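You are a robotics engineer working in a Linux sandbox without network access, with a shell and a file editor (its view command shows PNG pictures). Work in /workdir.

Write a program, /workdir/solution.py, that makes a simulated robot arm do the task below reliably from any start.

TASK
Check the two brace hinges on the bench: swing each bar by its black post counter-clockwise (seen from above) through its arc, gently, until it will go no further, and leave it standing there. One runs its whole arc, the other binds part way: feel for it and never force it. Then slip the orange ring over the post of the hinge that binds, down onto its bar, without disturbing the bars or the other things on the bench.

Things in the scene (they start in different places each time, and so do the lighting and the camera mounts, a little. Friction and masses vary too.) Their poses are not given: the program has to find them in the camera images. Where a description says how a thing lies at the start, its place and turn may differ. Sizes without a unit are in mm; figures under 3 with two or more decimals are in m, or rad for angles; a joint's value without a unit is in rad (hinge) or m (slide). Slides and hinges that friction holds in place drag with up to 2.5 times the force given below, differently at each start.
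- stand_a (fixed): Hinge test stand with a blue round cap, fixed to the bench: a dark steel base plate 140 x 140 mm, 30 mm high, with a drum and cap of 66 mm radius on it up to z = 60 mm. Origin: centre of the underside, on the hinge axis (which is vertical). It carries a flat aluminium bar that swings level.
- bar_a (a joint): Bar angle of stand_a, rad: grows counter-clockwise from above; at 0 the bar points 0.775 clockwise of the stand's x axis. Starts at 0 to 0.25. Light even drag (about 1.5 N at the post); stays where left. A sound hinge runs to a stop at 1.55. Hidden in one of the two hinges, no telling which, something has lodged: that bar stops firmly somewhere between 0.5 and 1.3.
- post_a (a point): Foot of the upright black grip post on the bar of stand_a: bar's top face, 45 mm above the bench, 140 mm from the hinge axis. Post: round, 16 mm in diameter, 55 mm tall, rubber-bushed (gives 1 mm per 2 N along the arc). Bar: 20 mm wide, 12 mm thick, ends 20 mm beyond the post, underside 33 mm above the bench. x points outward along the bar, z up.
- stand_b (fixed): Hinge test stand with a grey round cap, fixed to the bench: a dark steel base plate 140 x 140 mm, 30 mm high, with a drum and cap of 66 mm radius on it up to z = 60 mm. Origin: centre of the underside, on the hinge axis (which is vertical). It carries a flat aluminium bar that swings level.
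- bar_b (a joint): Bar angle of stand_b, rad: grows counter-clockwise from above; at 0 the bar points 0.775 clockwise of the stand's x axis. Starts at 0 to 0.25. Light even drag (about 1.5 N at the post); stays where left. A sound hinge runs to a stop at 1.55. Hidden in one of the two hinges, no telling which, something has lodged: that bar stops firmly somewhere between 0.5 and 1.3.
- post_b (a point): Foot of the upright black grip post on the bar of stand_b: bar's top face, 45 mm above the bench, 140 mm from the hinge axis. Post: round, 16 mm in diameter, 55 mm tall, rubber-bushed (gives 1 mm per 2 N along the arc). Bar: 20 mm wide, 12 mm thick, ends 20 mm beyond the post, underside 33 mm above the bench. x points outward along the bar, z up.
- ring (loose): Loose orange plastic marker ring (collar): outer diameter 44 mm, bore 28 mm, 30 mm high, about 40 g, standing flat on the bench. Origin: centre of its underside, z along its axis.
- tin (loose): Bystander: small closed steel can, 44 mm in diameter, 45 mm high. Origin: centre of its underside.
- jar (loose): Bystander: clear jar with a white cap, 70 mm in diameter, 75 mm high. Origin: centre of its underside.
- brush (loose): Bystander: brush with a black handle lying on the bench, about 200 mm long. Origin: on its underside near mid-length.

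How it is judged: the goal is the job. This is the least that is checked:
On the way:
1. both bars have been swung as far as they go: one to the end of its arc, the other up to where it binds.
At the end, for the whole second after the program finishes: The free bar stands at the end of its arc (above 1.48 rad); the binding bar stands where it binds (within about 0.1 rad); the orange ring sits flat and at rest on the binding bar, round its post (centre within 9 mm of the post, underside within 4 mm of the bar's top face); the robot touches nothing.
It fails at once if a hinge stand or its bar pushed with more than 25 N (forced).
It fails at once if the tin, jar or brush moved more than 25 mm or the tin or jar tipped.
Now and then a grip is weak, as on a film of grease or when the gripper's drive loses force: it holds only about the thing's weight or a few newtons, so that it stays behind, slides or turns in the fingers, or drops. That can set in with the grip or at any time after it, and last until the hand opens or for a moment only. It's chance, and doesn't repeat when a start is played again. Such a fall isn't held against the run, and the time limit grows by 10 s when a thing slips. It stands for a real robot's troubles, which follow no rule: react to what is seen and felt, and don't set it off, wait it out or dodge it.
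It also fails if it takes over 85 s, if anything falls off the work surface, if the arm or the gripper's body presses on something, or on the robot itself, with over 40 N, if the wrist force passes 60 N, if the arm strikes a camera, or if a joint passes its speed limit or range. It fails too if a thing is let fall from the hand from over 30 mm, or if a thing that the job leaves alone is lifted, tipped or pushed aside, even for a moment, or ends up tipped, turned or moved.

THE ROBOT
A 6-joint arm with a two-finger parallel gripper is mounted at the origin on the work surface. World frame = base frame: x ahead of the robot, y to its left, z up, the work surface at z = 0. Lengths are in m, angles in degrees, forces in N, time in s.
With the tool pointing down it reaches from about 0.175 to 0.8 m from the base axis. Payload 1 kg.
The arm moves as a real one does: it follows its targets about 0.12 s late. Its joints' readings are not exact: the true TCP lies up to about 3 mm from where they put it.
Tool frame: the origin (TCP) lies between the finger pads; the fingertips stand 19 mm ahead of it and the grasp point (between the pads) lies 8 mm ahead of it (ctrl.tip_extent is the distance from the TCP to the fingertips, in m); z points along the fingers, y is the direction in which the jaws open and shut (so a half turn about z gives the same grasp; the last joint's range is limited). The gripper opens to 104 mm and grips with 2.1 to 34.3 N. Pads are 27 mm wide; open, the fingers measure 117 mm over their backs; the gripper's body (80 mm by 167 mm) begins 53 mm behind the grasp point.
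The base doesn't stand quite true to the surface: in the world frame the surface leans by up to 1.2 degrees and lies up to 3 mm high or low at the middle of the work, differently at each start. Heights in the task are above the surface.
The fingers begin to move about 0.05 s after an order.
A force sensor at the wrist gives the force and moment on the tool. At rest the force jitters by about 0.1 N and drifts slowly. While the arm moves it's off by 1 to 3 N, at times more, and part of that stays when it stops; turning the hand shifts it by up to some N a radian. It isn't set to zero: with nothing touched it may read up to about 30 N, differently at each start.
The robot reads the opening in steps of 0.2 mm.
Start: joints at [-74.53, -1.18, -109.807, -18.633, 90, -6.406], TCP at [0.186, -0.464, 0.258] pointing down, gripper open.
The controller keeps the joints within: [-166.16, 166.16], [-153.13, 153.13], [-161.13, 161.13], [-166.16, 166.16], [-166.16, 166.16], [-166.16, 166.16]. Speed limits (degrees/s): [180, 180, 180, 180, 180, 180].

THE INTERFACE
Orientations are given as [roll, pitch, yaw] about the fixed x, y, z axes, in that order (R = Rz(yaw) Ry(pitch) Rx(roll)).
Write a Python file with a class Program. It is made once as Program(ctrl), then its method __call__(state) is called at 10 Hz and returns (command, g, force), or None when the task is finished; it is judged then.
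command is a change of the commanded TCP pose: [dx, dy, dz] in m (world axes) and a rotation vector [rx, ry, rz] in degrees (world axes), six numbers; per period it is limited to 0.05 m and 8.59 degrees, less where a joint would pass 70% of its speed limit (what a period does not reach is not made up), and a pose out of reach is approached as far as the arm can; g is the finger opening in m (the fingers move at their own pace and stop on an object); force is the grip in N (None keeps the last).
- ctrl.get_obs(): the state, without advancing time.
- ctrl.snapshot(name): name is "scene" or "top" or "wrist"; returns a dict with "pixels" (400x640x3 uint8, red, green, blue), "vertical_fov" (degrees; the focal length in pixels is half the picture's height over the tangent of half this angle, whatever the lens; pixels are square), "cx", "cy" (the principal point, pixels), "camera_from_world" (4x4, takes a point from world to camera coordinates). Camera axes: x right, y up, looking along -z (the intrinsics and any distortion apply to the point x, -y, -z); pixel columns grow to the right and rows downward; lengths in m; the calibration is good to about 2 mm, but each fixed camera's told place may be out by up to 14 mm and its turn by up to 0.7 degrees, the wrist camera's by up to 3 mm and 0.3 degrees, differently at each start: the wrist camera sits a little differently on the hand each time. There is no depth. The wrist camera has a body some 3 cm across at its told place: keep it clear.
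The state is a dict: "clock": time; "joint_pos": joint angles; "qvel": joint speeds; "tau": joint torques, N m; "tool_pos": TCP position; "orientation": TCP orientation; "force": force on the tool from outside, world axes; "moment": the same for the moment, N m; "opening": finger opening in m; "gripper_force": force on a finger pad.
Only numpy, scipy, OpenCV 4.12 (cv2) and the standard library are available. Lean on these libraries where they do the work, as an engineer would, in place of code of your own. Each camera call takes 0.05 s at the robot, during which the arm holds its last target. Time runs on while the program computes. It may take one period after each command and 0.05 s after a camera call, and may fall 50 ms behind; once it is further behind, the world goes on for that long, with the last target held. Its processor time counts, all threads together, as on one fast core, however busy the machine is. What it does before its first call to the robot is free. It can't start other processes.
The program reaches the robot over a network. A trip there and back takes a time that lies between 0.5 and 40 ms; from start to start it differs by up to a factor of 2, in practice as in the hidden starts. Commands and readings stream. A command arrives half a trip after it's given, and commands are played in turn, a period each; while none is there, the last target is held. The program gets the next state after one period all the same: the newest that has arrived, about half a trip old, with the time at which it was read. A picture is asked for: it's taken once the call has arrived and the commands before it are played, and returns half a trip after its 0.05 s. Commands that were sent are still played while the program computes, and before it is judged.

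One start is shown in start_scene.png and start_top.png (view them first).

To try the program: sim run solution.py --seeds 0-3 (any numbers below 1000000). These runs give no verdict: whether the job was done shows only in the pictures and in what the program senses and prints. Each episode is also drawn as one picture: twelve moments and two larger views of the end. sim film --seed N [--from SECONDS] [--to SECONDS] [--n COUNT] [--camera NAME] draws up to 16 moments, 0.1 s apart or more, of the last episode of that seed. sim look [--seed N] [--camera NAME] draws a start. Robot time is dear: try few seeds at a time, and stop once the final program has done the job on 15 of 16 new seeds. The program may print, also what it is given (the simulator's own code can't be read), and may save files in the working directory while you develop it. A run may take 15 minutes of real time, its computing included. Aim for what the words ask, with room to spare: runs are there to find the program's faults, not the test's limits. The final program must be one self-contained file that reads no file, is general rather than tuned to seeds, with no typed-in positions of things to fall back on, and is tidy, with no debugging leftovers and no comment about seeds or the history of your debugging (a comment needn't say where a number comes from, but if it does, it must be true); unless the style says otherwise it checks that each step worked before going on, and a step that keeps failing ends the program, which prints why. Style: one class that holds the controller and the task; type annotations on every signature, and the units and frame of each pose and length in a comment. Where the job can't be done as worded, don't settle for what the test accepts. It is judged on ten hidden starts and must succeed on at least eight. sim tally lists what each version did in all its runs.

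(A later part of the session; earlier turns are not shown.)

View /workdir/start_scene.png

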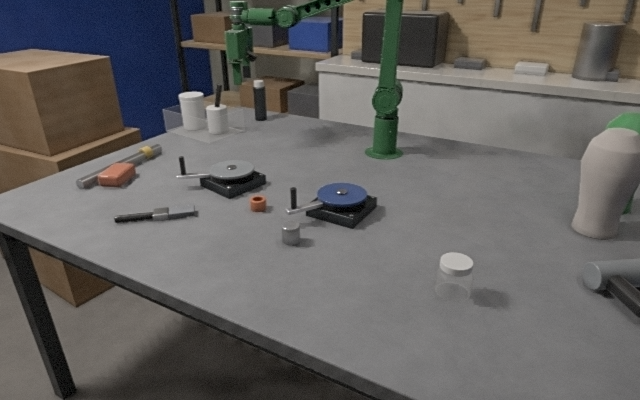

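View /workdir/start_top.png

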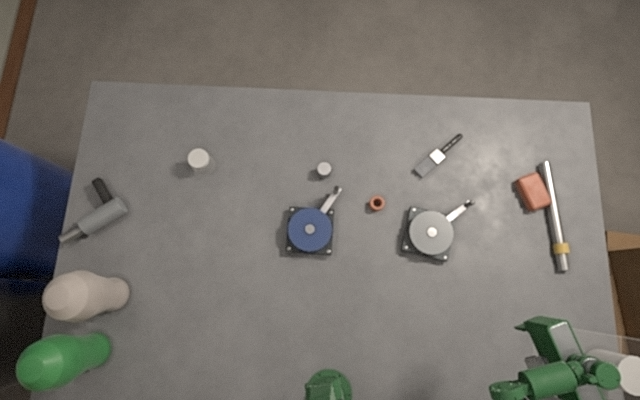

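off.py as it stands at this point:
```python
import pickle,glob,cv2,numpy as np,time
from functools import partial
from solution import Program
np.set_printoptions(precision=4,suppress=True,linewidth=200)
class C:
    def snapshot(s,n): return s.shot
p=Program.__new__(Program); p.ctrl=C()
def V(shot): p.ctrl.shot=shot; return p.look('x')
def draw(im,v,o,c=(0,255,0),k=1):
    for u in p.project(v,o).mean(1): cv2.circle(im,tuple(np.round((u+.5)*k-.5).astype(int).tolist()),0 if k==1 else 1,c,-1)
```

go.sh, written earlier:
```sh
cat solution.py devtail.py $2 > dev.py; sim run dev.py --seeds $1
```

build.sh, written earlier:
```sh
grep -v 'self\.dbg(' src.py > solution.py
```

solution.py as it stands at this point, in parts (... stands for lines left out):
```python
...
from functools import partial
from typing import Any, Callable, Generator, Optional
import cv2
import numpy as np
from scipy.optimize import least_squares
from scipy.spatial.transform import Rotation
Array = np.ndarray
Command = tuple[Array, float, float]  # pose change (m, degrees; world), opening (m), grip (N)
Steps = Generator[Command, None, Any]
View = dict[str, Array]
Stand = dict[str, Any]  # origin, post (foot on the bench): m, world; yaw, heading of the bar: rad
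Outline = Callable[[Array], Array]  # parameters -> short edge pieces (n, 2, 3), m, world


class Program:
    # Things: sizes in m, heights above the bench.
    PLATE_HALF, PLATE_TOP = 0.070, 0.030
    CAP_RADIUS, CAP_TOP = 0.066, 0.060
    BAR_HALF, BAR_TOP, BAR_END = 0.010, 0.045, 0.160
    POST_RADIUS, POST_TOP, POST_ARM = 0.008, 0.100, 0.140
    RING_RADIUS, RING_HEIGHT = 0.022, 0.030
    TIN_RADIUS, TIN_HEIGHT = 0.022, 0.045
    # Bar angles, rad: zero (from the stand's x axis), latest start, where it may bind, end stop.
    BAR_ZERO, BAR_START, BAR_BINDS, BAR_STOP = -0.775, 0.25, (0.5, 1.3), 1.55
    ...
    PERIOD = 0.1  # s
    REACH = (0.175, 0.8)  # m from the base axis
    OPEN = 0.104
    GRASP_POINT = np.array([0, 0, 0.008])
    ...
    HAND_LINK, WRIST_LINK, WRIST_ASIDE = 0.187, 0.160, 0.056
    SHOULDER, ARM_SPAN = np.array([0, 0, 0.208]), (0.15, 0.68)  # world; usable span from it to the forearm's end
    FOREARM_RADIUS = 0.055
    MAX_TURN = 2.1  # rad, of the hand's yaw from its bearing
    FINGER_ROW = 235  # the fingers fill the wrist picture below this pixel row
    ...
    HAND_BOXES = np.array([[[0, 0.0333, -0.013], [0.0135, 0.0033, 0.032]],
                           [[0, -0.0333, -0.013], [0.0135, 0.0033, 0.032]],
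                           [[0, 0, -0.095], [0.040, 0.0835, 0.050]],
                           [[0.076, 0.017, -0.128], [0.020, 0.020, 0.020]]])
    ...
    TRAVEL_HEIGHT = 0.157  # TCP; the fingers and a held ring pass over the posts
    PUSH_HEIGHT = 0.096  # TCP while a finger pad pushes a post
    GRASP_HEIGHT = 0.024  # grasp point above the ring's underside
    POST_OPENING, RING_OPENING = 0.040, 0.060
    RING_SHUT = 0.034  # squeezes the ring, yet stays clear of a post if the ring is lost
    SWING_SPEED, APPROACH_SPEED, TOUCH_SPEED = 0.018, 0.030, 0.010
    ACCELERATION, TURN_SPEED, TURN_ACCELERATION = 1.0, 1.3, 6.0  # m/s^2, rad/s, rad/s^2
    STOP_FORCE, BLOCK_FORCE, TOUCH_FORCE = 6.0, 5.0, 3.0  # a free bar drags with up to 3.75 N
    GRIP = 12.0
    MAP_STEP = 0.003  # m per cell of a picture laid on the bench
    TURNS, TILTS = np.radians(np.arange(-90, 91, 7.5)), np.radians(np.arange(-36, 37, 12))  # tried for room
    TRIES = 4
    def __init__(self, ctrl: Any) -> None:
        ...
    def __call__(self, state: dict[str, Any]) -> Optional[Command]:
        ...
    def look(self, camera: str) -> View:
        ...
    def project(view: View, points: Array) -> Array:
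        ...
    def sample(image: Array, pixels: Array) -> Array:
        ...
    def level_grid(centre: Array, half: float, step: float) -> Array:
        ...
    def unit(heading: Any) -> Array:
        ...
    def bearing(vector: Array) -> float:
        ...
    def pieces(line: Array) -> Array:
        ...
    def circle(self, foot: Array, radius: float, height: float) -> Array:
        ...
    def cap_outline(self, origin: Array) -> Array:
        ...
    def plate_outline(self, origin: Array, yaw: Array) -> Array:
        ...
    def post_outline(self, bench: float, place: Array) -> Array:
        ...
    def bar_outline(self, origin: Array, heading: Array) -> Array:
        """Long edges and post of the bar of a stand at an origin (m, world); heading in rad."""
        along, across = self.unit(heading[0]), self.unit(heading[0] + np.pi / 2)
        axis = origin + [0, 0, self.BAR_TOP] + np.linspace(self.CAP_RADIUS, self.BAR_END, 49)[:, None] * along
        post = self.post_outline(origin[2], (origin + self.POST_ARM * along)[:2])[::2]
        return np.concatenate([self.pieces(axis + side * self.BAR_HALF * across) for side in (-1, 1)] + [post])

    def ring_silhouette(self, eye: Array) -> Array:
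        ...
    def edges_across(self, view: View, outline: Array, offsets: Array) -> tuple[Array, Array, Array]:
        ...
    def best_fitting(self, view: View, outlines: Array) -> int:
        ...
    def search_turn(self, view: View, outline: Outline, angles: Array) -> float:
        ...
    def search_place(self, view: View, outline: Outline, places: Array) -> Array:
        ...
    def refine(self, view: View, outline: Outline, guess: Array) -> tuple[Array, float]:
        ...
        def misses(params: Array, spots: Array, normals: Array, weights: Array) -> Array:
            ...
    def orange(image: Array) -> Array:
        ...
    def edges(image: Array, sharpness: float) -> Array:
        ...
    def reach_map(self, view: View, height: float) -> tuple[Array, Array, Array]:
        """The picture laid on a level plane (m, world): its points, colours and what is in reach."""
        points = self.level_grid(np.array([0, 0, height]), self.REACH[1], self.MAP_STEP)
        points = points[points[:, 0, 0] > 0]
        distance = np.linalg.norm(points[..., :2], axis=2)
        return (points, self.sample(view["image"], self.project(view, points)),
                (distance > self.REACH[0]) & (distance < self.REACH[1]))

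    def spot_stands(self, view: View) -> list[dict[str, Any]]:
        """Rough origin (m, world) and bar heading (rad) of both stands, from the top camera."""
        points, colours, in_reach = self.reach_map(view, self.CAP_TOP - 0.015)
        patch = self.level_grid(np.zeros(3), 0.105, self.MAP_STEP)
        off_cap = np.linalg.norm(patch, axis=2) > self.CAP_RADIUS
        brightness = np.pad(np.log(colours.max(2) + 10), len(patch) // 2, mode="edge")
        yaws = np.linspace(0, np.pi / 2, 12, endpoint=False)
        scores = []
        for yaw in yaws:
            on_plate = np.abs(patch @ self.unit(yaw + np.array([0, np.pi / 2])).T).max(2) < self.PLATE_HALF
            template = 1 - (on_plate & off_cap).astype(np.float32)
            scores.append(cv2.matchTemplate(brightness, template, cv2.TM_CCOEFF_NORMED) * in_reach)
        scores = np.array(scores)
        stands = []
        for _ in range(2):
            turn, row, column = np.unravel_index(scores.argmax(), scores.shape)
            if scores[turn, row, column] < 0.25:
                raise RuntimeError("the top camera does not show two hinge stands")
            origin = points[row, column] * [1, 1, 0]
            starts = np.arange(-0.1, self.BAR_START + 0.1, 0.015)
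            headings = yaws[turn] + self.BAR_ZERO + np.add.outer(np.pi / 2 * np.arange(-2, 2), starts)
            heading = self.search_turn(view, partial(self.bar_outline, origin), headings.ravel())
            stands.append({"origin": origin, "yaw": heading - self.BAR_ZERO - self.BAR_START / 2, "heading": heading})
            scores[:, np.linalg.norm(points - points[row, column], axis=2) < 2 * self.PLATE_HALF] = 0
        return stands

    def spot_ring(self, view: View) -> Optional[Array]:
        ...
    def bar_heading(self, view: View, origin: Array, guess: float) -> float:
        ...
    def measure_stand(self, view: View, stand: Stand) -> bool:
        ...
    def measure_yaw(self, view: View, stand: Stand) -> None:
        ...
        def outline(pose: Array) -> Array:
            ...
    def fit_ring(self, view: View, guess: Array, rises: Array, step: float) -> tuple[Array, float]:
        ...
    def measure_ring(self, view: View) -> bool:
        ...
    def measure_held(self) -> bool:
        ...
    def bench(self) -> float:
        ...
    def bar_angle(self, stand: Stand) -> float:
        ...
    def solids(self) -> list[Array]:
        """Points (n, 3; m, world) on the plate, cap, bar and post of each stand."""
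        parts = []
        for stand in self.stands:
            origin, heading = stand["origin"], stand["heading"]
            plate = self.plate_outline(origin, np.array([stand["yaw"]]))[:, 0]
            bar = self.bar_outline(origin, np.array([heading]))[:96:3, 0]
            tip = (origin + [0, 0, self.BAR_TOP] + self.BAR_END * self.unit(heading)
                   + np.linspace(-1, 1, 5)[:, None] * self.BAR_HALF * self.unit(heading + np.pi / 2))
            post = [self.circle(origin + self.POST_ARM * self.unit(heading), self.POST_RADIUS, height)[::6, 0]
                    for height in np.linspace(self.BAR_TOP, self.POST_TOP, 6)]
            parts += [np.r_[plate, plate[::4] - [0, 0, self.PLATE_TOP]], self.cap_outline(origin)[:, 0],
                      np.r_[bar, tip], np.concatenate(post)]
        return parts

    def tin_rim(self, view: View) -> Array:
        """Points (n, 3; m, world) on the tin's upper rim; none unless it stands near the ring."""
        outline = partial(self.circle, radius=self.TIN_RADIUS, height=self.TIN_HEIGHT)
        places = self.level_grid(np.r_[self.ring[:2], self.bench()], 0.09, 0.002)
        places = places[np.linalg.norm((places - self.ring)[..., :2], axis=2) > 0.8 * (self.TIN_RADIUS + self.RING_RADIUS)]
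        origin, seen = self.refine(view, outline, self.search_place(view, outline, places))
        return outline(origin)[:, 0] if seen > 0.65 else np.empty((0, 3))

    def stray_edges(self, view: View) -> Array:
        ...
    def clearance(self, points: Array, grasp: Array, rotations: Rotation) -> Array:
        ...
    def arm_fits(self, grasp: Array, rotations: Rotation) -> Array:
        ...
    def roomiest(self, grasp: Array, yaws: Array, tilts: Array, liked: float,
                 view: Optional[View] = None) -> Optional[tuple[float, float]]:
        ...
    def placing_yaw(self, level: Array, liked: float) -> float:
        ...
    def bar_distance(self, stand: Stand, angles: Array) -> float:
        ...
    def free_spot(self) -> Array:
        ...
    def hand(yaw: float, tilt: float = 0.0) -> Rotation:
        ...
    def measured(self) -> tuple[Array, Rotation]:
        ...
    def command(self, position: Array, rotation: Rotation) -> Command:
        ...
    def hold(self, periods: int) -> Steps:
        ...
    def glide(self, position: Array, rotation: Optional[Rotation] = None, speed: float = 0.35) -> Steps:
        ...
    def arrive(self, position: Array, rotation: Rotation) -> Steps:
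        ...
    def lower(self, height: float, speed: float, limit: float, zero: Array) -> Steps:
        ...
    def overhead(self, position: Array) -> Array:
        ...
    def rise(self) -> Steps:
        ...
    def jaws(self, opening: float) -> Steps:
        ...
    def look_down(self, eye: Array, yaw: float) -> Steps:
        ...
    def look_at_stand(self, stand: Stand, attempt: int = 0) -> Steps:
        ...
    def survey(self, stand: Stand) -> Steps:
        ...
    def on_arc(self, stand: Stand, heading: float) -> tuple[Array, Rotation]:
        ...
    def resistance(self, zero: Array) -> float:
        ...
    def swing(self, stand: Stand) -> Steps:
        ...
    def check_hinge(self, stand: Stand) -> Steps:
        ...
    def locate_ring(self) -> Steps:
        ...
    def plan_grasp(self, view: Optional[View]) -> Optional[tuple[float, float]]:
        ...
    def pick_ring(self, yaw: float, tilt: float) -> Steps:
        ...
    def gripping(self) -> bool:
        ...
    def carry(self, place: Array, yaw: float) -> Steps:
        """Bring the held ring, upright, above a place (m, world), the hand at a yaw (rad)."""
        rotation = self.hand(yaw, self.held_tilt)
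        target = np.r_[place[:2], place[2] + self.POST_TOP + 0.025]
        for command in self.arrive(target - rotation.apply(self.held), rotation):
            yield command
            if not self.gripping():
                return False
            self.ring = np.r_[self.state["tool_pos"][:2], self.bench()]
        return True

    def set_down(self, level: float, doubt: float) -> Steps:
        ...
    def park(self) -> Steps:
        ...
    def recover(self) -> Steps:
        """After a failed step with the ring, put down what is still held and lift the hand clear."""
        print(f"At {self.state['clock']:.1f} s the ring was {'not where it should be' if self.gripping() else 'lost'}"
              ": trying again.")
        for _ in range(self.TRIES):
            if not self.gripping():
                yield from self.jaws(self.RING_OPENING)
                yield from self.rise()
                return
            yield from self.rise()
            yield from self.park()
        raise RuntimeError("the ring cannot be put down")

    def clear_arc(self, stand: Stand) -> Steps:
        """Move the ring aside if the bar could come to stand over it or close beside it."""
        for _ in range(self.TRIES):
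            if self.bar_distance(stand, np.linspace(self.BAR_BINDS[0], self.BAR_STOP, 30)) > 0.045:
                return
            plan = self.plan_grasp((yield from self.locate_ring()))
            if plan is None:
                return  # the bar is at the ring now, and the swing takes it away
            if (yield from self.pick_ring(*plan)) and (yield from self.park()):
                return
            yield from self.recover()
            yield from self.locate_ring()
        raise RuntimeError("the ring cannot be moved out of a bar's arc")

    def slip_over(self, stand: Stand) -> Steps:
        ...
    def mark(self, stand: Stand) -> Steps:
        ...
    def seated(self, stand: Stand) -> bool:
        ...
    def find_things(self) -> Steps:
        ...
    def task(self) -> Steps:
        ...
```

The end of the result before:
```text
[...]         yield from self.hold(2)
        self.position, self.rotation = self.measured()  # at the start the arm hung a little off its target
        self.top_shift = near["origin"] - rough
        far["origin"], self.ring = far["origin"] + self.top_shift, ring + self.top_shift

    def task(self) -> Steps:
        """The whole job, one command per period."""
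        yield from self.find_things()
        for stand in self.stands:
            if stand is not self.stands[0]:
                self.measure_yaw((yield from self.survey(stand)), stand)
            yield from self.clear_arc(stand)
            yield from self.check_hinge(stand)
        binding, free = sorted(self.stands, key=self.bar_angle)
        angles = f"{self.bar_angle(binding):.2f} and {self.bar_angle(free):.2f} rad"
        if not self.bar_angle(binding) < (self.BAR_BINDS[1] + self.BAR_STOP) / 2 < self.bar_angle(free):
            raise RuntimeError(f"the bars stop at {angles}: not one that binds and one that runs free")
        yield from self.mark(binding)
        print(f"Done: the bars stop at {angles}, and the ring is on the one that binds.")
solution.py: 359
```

```bash
cd /workdir; python3 - <<'E'
s=open('src.py').read()
def rep(a,b):
    global s
    assert a in s,a; s=s.replace(a,b)
rep("        places = places[np.linalg.norm((places - self.ring)[..., :2], axis=2) > 0.8 * (self.TIN_RADIUS + self.RING_RADIUS)]\n",
"        apart = np.linalg.norm((places - self.ring)[..., :2], axis=2)\n        places = places[apart > 0.8 * (self.TIN_RADIUS + self.RING_RADIUS)]\n")
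rep("-> list[dict[str, Any]]:","-> list[Stand]:")
rep("class Program:\n",'class Program:\n    """The controller and the task. Each step is a generator that yields one command per period."""\n\n')
rep("        post = self.post_outline(origin[2], (origin + self.POST_ARM * along)[:2])[::2]\n        return np.concatenate([self.pieces(axis + side * self.BAR_HALF * across) for side in (-1, 1)] + [post])",
"        post = self.post_outline(origin[2], (origin + self.POST_ARM * along)[:2])[::2]\n        return np.concatenate([self.pieces(axis + side * self.BAR_HALF * across) for side in (-1, 1)] + [post])")
a=s.index("            bar = self.bar_outline(origin, np.array([heading]))[:96"); b=s.index("            post = [self.circle")
s=s[:a]+'''            middle = np.linspace(self.CAP_RADIUS, self.BAR_END, 17)[:, None] * self.unit(heading)
            bar = [origin + [0, 0, self.BAR_TOP] + middle + side * self.BAR_HALF * self.unit(heading + np.pi / 2)
                   for side in (-1, 0, 1)]
'''+s[b:]
rep("np.r_[bar, tip], np","np.concatenate(bar), np")
rep('"""Bring the held ring, upright, above a place (m, world), the hand at a yaw (rad)."""','"""Bring the ring above a place (m, world), the hand at a yaw (rad); returns whether it is still held."""')
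rep("return  # the bar is at the ring now, and the swing takes it away","return  # the bar is too close to the ring now; swinging it may free the ring")
rep('''        print(f"At {self.state['clock']:.1f} s the ring was {'not where it should be' if self.gripping() else 'lost'}"
              ": trying again.")''','''        trouble = "is held but could not be placed" if self.gripping() else "is not in the hand"
        print(f"At {self.state['clock']:.1f} s the ring {trouble}: trying again.")''')
open('src.py','w').write(s)
E
sh build.sh; awk 'length>120{print FILENAME": "FNR}' solution.py; sed -n 266,530p solution.py; sim run solution.py --seeds 100-107
```

```text
        """Heading (rad), near a guess, of the bar of the stand at an origin (m, world)."""
        return self.search_turn(view, partial(self.bar_outline, origin), guess + np.arange(-0.35, 0.35, 0.005))

    def measure_stand(self, view: View, stand: Stand) -> bool:
        """Update a stand's origin, bar heading and post (m, rad, world) from a wrist picture."""
        origin = self.search_place(view, self.cap_outline, self.level_grid(stand["origin"], 0.036, 0.002))
        origin, cap_seen = self.refine(view, self.cap_outline, origin)
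        heading = self.bar_heading(view, origin, stand["heading"])
        post, post_seen = self.refine(view, partial(self.post_outline, origin[2]),
                                      (origin + self.POST_ARM * self.unit(heading))[:2])
        arm = post - origin[:2]
        if min(cap_seen, post_seen) < 0.45 or abs(np.linalg.norm(arm) - self.POST_ARM) > 0.005:
            return False
        stand.update(origin=origin, heading=self.bearing(arm), post=np.array([*post, origin[2]]))
        return True

    def measure_yaw(self, view: View, stand: Stand) -> None:
        """Update a stand's yaw (rad) from its plate, while its bar is still near the start of the arc."""
        def outline(pose: Array) -> Array:
            return self.plate_outline(np.r_[pose[:2], stand["origin"][2]], pose[2:])

        yaws = stand["heading"] - self.BAR_ZERO - np.arange(-0.05, self.BAR_START + 0.05, 0.005)
        yaw = self.search_turn(view, partial(self.plate_outline, stand["origin"]), yaws)
        stand["yaw"] = self.refine(view, outline, np.r_[stand["origin"][:2], yaw])[0][2]

    def fit_ring(self, view: View, guess: Array, rises: Array, step: float) -> tuple[Array, float]:
        """Origin of an upright ring, and the share of its silhouette that shows; all in m, world.

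        It is sought on a grid of that step round the line of sight to a guess, at those rises above it.
        """
        red, green, _ = cv2.split(view["image"])
        view = {**view, "image": cv2.merge([2 * (red - green)] * 3)}  # grey things drop out
        sight = view["eye"] - guess - [0, 0, self.RING_HEIGHT]
        places = np.array([self.level_grid(guess + rise * sight / sight[2], 0.012, step) for rise in rises])
        outline = partial(np.add, self.ring_silhouette(view["eye"] - guess))
        return self.refine(view, outline, self.search_place(view, outline, places))

    def measure_ring(self, view: View) -> bool:
        """Update the loose ring's pose (m, rad, world) from a wrist picture taken above it."""
        rough = self.spot_ring(view)
        if rough is None:
            return False
        origin, seen = self.fit_ring(view, rough, np.arange(-0.01, self.POST_TOP + 0.005, 0.01), 0.0012)
        if seen > 0.75:
            self.ring, self.ring_axis = origin, None
            return True
        # On its side the ring shows as a rectangle, shorter along its axis.
        points = self.level_grid(np.r_[rough[:2], self.bench() + self.RING_RADIUS], 0.04, 0.0005)
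        patch = points[self.orange(self.sample(view["image"], self.project(view, points))) > 0]
        centre, sides, turn = cv2.minAreaRect(patch[:, :2].astype(np.float32))
        self.ring = np.array([*centre, self.bench()])
        self.ring_axis = np.radians(turn + 90 * np.argmin(sides))
        return bool(np.allclose(sorted(sides), [self.RING_HEIGHT + 0.002, 2 * self.RING_RADIUS], atol=0.005))

    def measure_held(self) -> bool:
        """Check that the ring is upright in the hand, and update where it sits there."""
        if abs(self.state["opening"] - 2 * self.RING_RADIUS) > 0.004:
            return False
        view = self.look("wrist")
        position, rotation = self.measured()
        origin, seen = self.fit_ring(view, position + rotation.apply(self.held), np.arange(-0.02, 0.01, 0.004), 0.0008)
        if seen < 0.65:
            return False
        self.held = rotation.inv().apply(origin - position)
        return True

    def bench(self) -> float:
        """Height of the bench between the stands (m, world)."""
        return float(np.mean([stand["origin"][2] for stand in self.stands]))

    def bar_angle(self, stand: Stand) -> float:
        """Angle of a stand's bar along its arc, rad."""
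        return float((stand["heading"] - stand["yaw"] - self.BAR_ZERO + np.pi) % (2 * np.pi) - np.pi)

    # ------------------------------------------------------------------ room for the hand

    def solids(self) -> list[Array]:
        """Points (n, 3; m, world) on the plate, cap, bar and post of each stand."""
        parts = []
        for stand in self.stands:
            origin, heading = stand["origin"], stand["heading"]
            plate = self.plate_outline(origin, np.array([stand["yaw"]]))[:, 0]
            middle = np.linspace(self.CAP_RADIUS, self.BAR_END, 17)[:, None] * self.unit(heading)
            bar = [origin + [0, 0, self.BAR_TOP] + middle + side * self.BAR_HALF * self.unit(heading + np.pi / 2)
                   for side in (-1, 0, 1)]
            post = [self.circle(origin + self.POST_ARM * self.unit(heading), self.POST_RADIUS, height)[::6, 0]
                    for height in np.linspace(self.BAR_TOP, self.POST_TOP, 6)]
            parts += [np.r_[plate, plate[::4] - [0, 0, self.PLATE_TOP]], self.cap_outline(origin)[:, 0],
                      np.concatenate(bar), np.concatenate(post)]
        return parts

    def tin_rim(self, view: View) -> Array:
        """Points (n, 3; m, world) on the tin's upper rim; none unless it stands near the ring."""
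        outline = partial(self.circle, radius=self.TIN_RADIUS, height=self.TIN_HEIGHT)
        places = self.level_grid(np.r_[self.ring[:2], self.bench()], 0.09, 0.002)
        apart = np.linalg.norm((places - self.ring)[..., :2], axis=2)
        places = places[apart > 0.8 * (self.TIN_RADIUS + self.RING_RADIUS)]
        origin, seen = self.refine(view, outline, self.search_place(view, outline, places))
        return outline(origin)[:, 0] if seen > 0.65 else np.empty((0, 3))

    def stray_edges(self, view: View) -> Array:
        """Points (n, 3; m, world), as high as the tin, on other edges round the ring: things or shadows."""
        known = np.zeros(view["image"].shape[:2], np.uint8)
        for solid in self.solids():
            cv2.fillConvexPoly(known, cv2.convexHull(self.project(view, solid).astype(np.int32)), 255)
        known[self.FINGER_ROW:] = 255
        known = cv2.dilate(known | self.orange(view["image"]), np.ones((15, 15)))
        edges = self.edges(view["image"], 70.0) & ~known
        points = self.level_grid(np.r_[self.ring[:2], self.bench() + self.TIN_HEIGHT], 0.11, self.MAP_STEP)
        hit = self.sample(cv2.dilate(edges, np.ones((3, 3))), self.project(view, points)) > 0
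        hit &= np.linalg.norm((points - self.ring)[..., :2], axis=2) > self.RING_RADIUS + 0.004
        return points[hit]

    def clearance(self, points: Array, grasp: Array, rotations: Rotation) -> Array:
        """Least gap (m) from points to the hand coming down to a grasp point (m, world), per rotation."""
        near = points[np.linalg.norm(points - grasp, axis=1) < 0.17] - grasp
        near = np.concatenate([near[near[:, 2] > lift - 0.02] - [0, 0, lift] for lift in (0, 0.03, 0.06)])
        local = near @ rotations.as_matrix() + self.GRASP_POINT
        gaps = [np.linalg.norm(np.maximum(np.abs(local - centre) - half, 0), axis=2).min(1, initial=1.0)
                for centre, half in self.HAND_BOXES]
        return np.min(gaps, 0)

    def arm_fits(self, grasp: Array, rotations: Rotation) -> Array:
        """Per rotation, whether the arm reaches a grasp point (m, world) with its forearm above the posts."""
        fingers = rotations.apply([0, 0, 1])
        wrist = grasp - (self.GRASP_POINT[2] + self.HAND_LINK) * fingers
        plane = np.arctan2(wrist[:, 1], wrist[:, 0]) - np.arctan2(self.WRIST_ASIDE, np.hypot(*wrist.T[:2]))
        link = np.cross(fingers, self.unit(plane + np.pi / 2))
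        forearm = wrist - self.WRIST_LINK * link / np.linalg.norm(link, axis=1, keepdims=True)
        span = np.linalg.norm(forearm - self.SHOULDER, axis=1)
        return ((span > self.ARM_SPAN[0]) & (span < self.ARM_SPAN[1])
                & (forearm[:, 2] - self.FOREARM_RADIUS > self.bench() + self.POST_TOP))

    def roomiest(self, grasp: Array, yaws: Array, tilts: Array, liked: float,
                 view: Optional[View] = None) -> Optional[tuple[float, float]]:
        """Of these yaws and tilts (rad), those with most room at a grasp point (m, world); None if none fit.

        A hand near the liked yaw and near upright is preferred; a wrist view adds the loose things it shows.
        """
        yaw, tilt = (grid.ravel() for grid in np.meshgrid(yaws, tilts))
        rotations = Rotation.from_euler("xyz", np.c_[np.full_like(yaw, np.pi), tilt, yaw])
        solids = self.solids() + ([] if view is None else [self.tin_rim(view)])
        gap = self.clearance(np.concatenate(solids), grasp, rotations)
        fits = (gap > 0.005) & self.arm_fits(grasp, rotations) & (np.abs(yaw - self.bearing(grasp)) < self.MAX_TURN)
        score = np.minimum(gap, 0.012) - 0.008 * np.abs(tilt) - 0.001 * np.abs(yaw - liked)
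        if view is not None:
            score += 0.5 * np.minimum(self.clearance(self.stray_edges(view), grasp, rotations), 0.015)
        best = np.argmax(np.where(fits, score, -np.inf))
        return (yaw[best], tilt[best]) if fits[best] else None

    def placing_yaw(self, level: Array, liked: float) -> float:
        """Yaw (rad) near a liked one at which the hand can stand the held ring on a point (m, world)."""
        grasp = level - self.hand(liked, self.held_tilt).apply(self.held - self.GRASP_POINT) * [0, 0, 1]
        plan = self.roomiest(grasp, liked + 2 * self.TURNS, np.array([self.held_tilt]), liked)
        if plan is None:
            raise RuntimeError("the hand has no room to put the ring down")
        return plan[0]

    def bar_distance(self, stand: Stand, angles: Array) -> float:
        """Level distance (m) from the ring's centre to the middle line of a bar at any of the angles (rad)."""
        along = self.unit(stand["yaw"] + self.BAR_ZERO + angles)[:, :2]
        ring = (self.ring - stand["origin"])[:2]
        return float(np.linalg.norm(ring - np.clip(along @ ring, 0, self.BAR_END)[:, None] * along, axis=1).min())

    def free_spot(self) -> Array:
        """A bare place on the bench (m, world) near the ring and away from both bars' arcs."""
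        points, colours, _ = self.reach_map(self.top, self.RING_HEIGHT)
        points = points * [1, 1, 0] + self.top_shift
        room = self.MAP_STEP * cv2.distanceTransform(~self.edges(colours, 40.0), cv2.DIST_L2, 5)
        for stand in self.stands:
            for angle in np.linspace(0, self.BAR_STOP, 12):
                post = stand["origin"] + self.POST_ARM * self.unit(stand["yaw"] + self.BAR_ZERO + angle)
                room = np.minimum(room, np.linalg.norm(points - post, axis=2))
        distance = np.linalg.norm(points, axis=2)
        room[(distance < self.REACH[0] + 0.1) | (distance > self.REACH[1] - 0.1)] = 0
        score = np.minimum(room, 0.095) - 0.05 * np.linalg.norm(points - self.ring, axis=2)
        best = np.unravel_index(score.argmax(), score.shape)
        if room[best] < 0.06:
            raise RuntimeError("there is no free place on the bench for the ring")
        return np.r_[points[best][:2], self.bench()]

    # ------------------------------------------------------------------ moving

    @staticmethod
    def hand(yaw: float, tilt: float = 0.0) -> Rotation:
        """Tool pointing down (world): x at a heading, leaning about the jaws' axis; rad."""
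        return Rotation.from_euler("xyz", [np.pi, tilt, yaw])

    def measured(self) -> tuple[Array, Rotation]:
        """TCP pose (m, world) as the robot reads it."""
        return np.array(self.state["tool_pos"]), Rotation.from_euler("xyz", self.state["orientation"], degrees=True)

    def command(self, position: Array, rotation: Rotation) -> Command:
        """One period's order that takes the commanded TCP to a pose (m, world)."""
        change = np.r_[position - self.position, (rotation * self.rotation.inv()).as_rotvec(degrees=True)]
        self.position, self.rotation = position, rotation
        return change, self.opening, self.GRIP

    def hold(self, periods: int) -> Steps:
        """Stand still; returns the mean wrist force (N, world) over the later half."""
        forces = []
        for _ in range(periods):
            yield self.command(self.position, self.rotation)
            forces.append(self.state["force"])
        return np.mean(forces[periods // 2:], 0)

    def glide(self, position: Array, rotation: Optional[Rotation] = None, speed: float = 0.35) -> Steps:
        """Move the TCP smoothly in a straight line to a pose (m, world) at a top speed (m/s)."""
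        # Interpolating roll, tilt and yaw keeps the hand from turning round through the last joint's limit.
        start, down = self.position, self.hand(0.0)
        first, last = ((turn * down).as_euler("xyz")
                       for turn in (self.rotation, self.rotation if rotation is None else rotation))
        distance, angle = np.linalg.norm(position - start), np.linalg.norm(last - first)
        duration = max(1.5 * distance / speed, np.sqrt(6 * distance / self.ACCELERATION),
                       1.5 * angle / self.TURN_SPEED, np.sqrt(6 * angle / self.TURN_ACCELERATION))
        for phase in np.linspace(0, 1, int(duration / self.PERIOD) + 2)[1:]:
            share = phase * phase * (3 - 2 * phase)
            yield self.command(start + share * (position - start),
                               Rotation.from_euler("xyz", first + share * (last - first)) * down)

    def arrive(self, position: Array, rotation: Rotation) -> Steps:
        """Go to a pose (m, world) in free space and wait until the arm is there."""
        for attempt in range(self.TRIES):
            yield from self.glide(position, rotation)
            yield from self.hold(2)
            for _ in range(8):
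                yield from self.hold(1)
                if np.linalg.norm(self.state["tool_pos"] - position) < 0.001 * (1 + attempt):
                    return
            self.position, self.rotation = self.measured()
        raise RuntimeError(f"the arm does not reach {position.round(3)}")

    def lower(self, height: float, speed: float, limit: float, zero: Array) -> Steps:
        """Lower the TCP to a height (m, world) at a speed (m/s).

        Stops short and returns True if the wrist force is a limit off its zero (N, world) or the ring is lost.
        """
        held = self.gripping()
        while self.position[2] > height:
            if np.linalg.norm(self.state["force"] - zero) > limit or held != self.gripping():
                if not self.gripping():
                    self.opening = self.RING_OPENING
                yield self.command(np.r_[self.position[:2], self.state["tool_pos"][2]], self.rotation)
                return True
            next_height = max(height, self.position[2] - speed * self.PERIOD)
            yield self.command(np.r_[self.position[:2], next_height], self.rotation)
        return False

    def overhead(self, position: Array) -> Array:
        """The TCP place (m, world) above a position from which the hand can travel over everything."""
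        return np.r_[position[:2], self.bench() + self.TRAVEL_HEIGHT]

    def rise(self) -> Steps:
        """Go straight up to travelling height."""
        if self.position[2] < self.overhead(self.position)[2] - 0.005:
            yield from self.glide(self.overhead(self.position), speed=0.25)

    def jaws(self, opening: float) -> Steps:
        """Move the fingers to an opening (m) and wait until they stand still."""
        self.opening = opening
        yield from self.hold(2)
        for _ in range(15):
            before = self.state["opening"]
            yield from self.hold(1)
            if abs(self.state["opening"] - before) < 0.0003:
seed 100: ran (55.34 s, 0.19 s of it while the program computed)
  peaks (forces smoothed over 0.04 s; joint_speed as a share of its limit): {'wrist_N': 13.52, 'joint_speed': 0.55}
  printed:
    Done: the bars stop at 1.16 and 1.55 rad, and the ring is on the one that binds.
seed 101: ran (54.59 s, 0.21 s of it while the program computed)
  peaks (forces smoothed over 0.04 s; joint_speed as a share of its limit): {'wrist_N': 13.09, 'joint_speed': 0.53}
  printed:
    Done: the bars stop at 1.16 and 1.56 rad, and the ring is on the one that binds.
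seed 102: ran (64.26 s, 0.27 s of it while the program computed)
  peaks (forces smoothed over 0.04 s; joint_speed as a share of its limit): {'wrist_N': 10.75, 'joint_speed': 0.53}
  printed:
    Done: the bars stop at 0.66 and 1.54 rad, and the ring is on the one that binds.
seed 103: ran (49.64 s, 0.19 s of it while the program computed)
  peaks (forces smoothed over 0.04 s; joint_speed as a share of its limit): {'wrist_N': 11.18, 'joint_speed': 0.42}
  printed:
    Done: the bars stop at 0.66 and 1.54 rad, and the ring is on the one that binds.
seed 104: ran (52.45 s, 0.16 s of it while the program computed)
  peaks (forces smoothed over 0.04 s; joint_speed as a share of its limit): {'wrist_N': 10.41, 'joint_speed': 0.57}
  printed:
    Done: the bars stop at 1.16 and 1.54 rad, and the ring is on the one that binds.
seed 105: ran (34.85 s, 0.1 s of it while the program computed)
  peaks (forces smoothed over 0.04 s; joint_speed as a share of its limit): {'wrist_N': 11.34, 'joint_speed': 0.41}
  printed:
    Stopped: the wrist camera cannot make out a hinge and its post
seed 106: ran (52.15 s, 0.19 s of it while the program computed)
  peaks (forces smoothed over 0.04 s; joint_speed as a share of its limit): {'wrist_N': 11.71, 'joint_speed': 0.55}
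  printed:
    Done: the bars stop at 1.16 and 1.56 rad, and the ring is on the one that binds.
seed 107: ran (53.38 s, 0.2 s of it while the program computed)
  peaks (forces smoothed over 0.04 s; joint_speed as a share of its limit): {'wrist_N': 11.06, 'joint_speed': 0.55}
  printed:
    Done: the bars stop at 1.16 and 1.55 rad, and the ring is on the one that binds.
seed 100 drawn, picture: /workdir/pics/film_20_100.png
seed 101 drawn, picture: /workdir/pics/film_20_101.png
seed 102 drawn, picture: /workdir/pics/film_20_102.png
seed 103 drawn, picture: /workdir/pics/film_20_103.png
seed 104 drawn, picture: /workdir/pics/film_20_104.png
seed 105 drawn, picture: /workdir/pics/film_20_105.png
seed 106 drawn, picture: /workdir/pics/film_20_106.png
seed 107 drawn, picture: /workdir/pics/film_20_107.png
8 run
```

```bash
cd /workdir; sh go.sh 105; cat > t12.py <<'E'
from off import *
log,sh,tr=pickle.load(open(sorted(glob.glob('data/run*'))[-1],'rb'))
ims=[s['pixels'][:,:,::-1] for s in sh[-4:]]
cv2.imwrite('m.png',np.vstack([np.hstack(ims[:2]),np.hstack(ims[2:])]))
E
python3 t12.py
```

View /workdir/m.png

```text
seed 105: ran (34.85 s, 0.1 s of it while the program computed)
  peaks (forces smoothed over 0.04 s; joint_speed as a share of its limit): {'wrist_N': 11.34, 'joint_speed': 0.41}
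  printed:
    data/run_1799214499463949910.pkl
    2.3 stand [ 0.422  -0.1651 -0.0013] 0.8125 -0.665 -0.6603 [ 0.5325 -0.2509] 1.0 0.1398
    2.3 yaw 0.0497 0.0579
    2.6 start angle 0.0568 [ 0.6965  0.0824 -0.0013]
    4.4 miss [0.0008 0.002  0.    ]
    18.9 stop 9.8015 0.9339
    21.2 stand [ 0.4253 -0.1638 -0.0009] 0.9583 0.7947 0.7935 [ 0.5233 -0.0642] 0.9792 0.1397
    21.2 felt 1.5268 seen 1.5107
    24.3 stand [ 0.591  -0.1009 -0.0038] 0.1667 -3.2912 2.9856 [ 0.4479 -0.0784] 0.25 0.1448
    31.9 stand [ 0.5256 -0.1185  0.0003] 0.2708 -3.4862 2.7937 [ 0.3938 -0.0707] 0.1875 0.1402
    32.7 stand [ 0.5415 -0.1171 -0.002 ] 0.1667 -3.4062 2.8937 [ 0.4063 -0.0828] 0.25 0.1396
    33.5 stand [ 0.5511 -0.1152 -0.0045] 0.1667 -3.3712 2.8956 [ 0.4141 -0.0808] 0.1667 0.1412
    Stopped: the wrist camera cannot make out a hinge and its post
seed 105 drawn, picture: /workdir/pics/film_21_105.png
1 run
```

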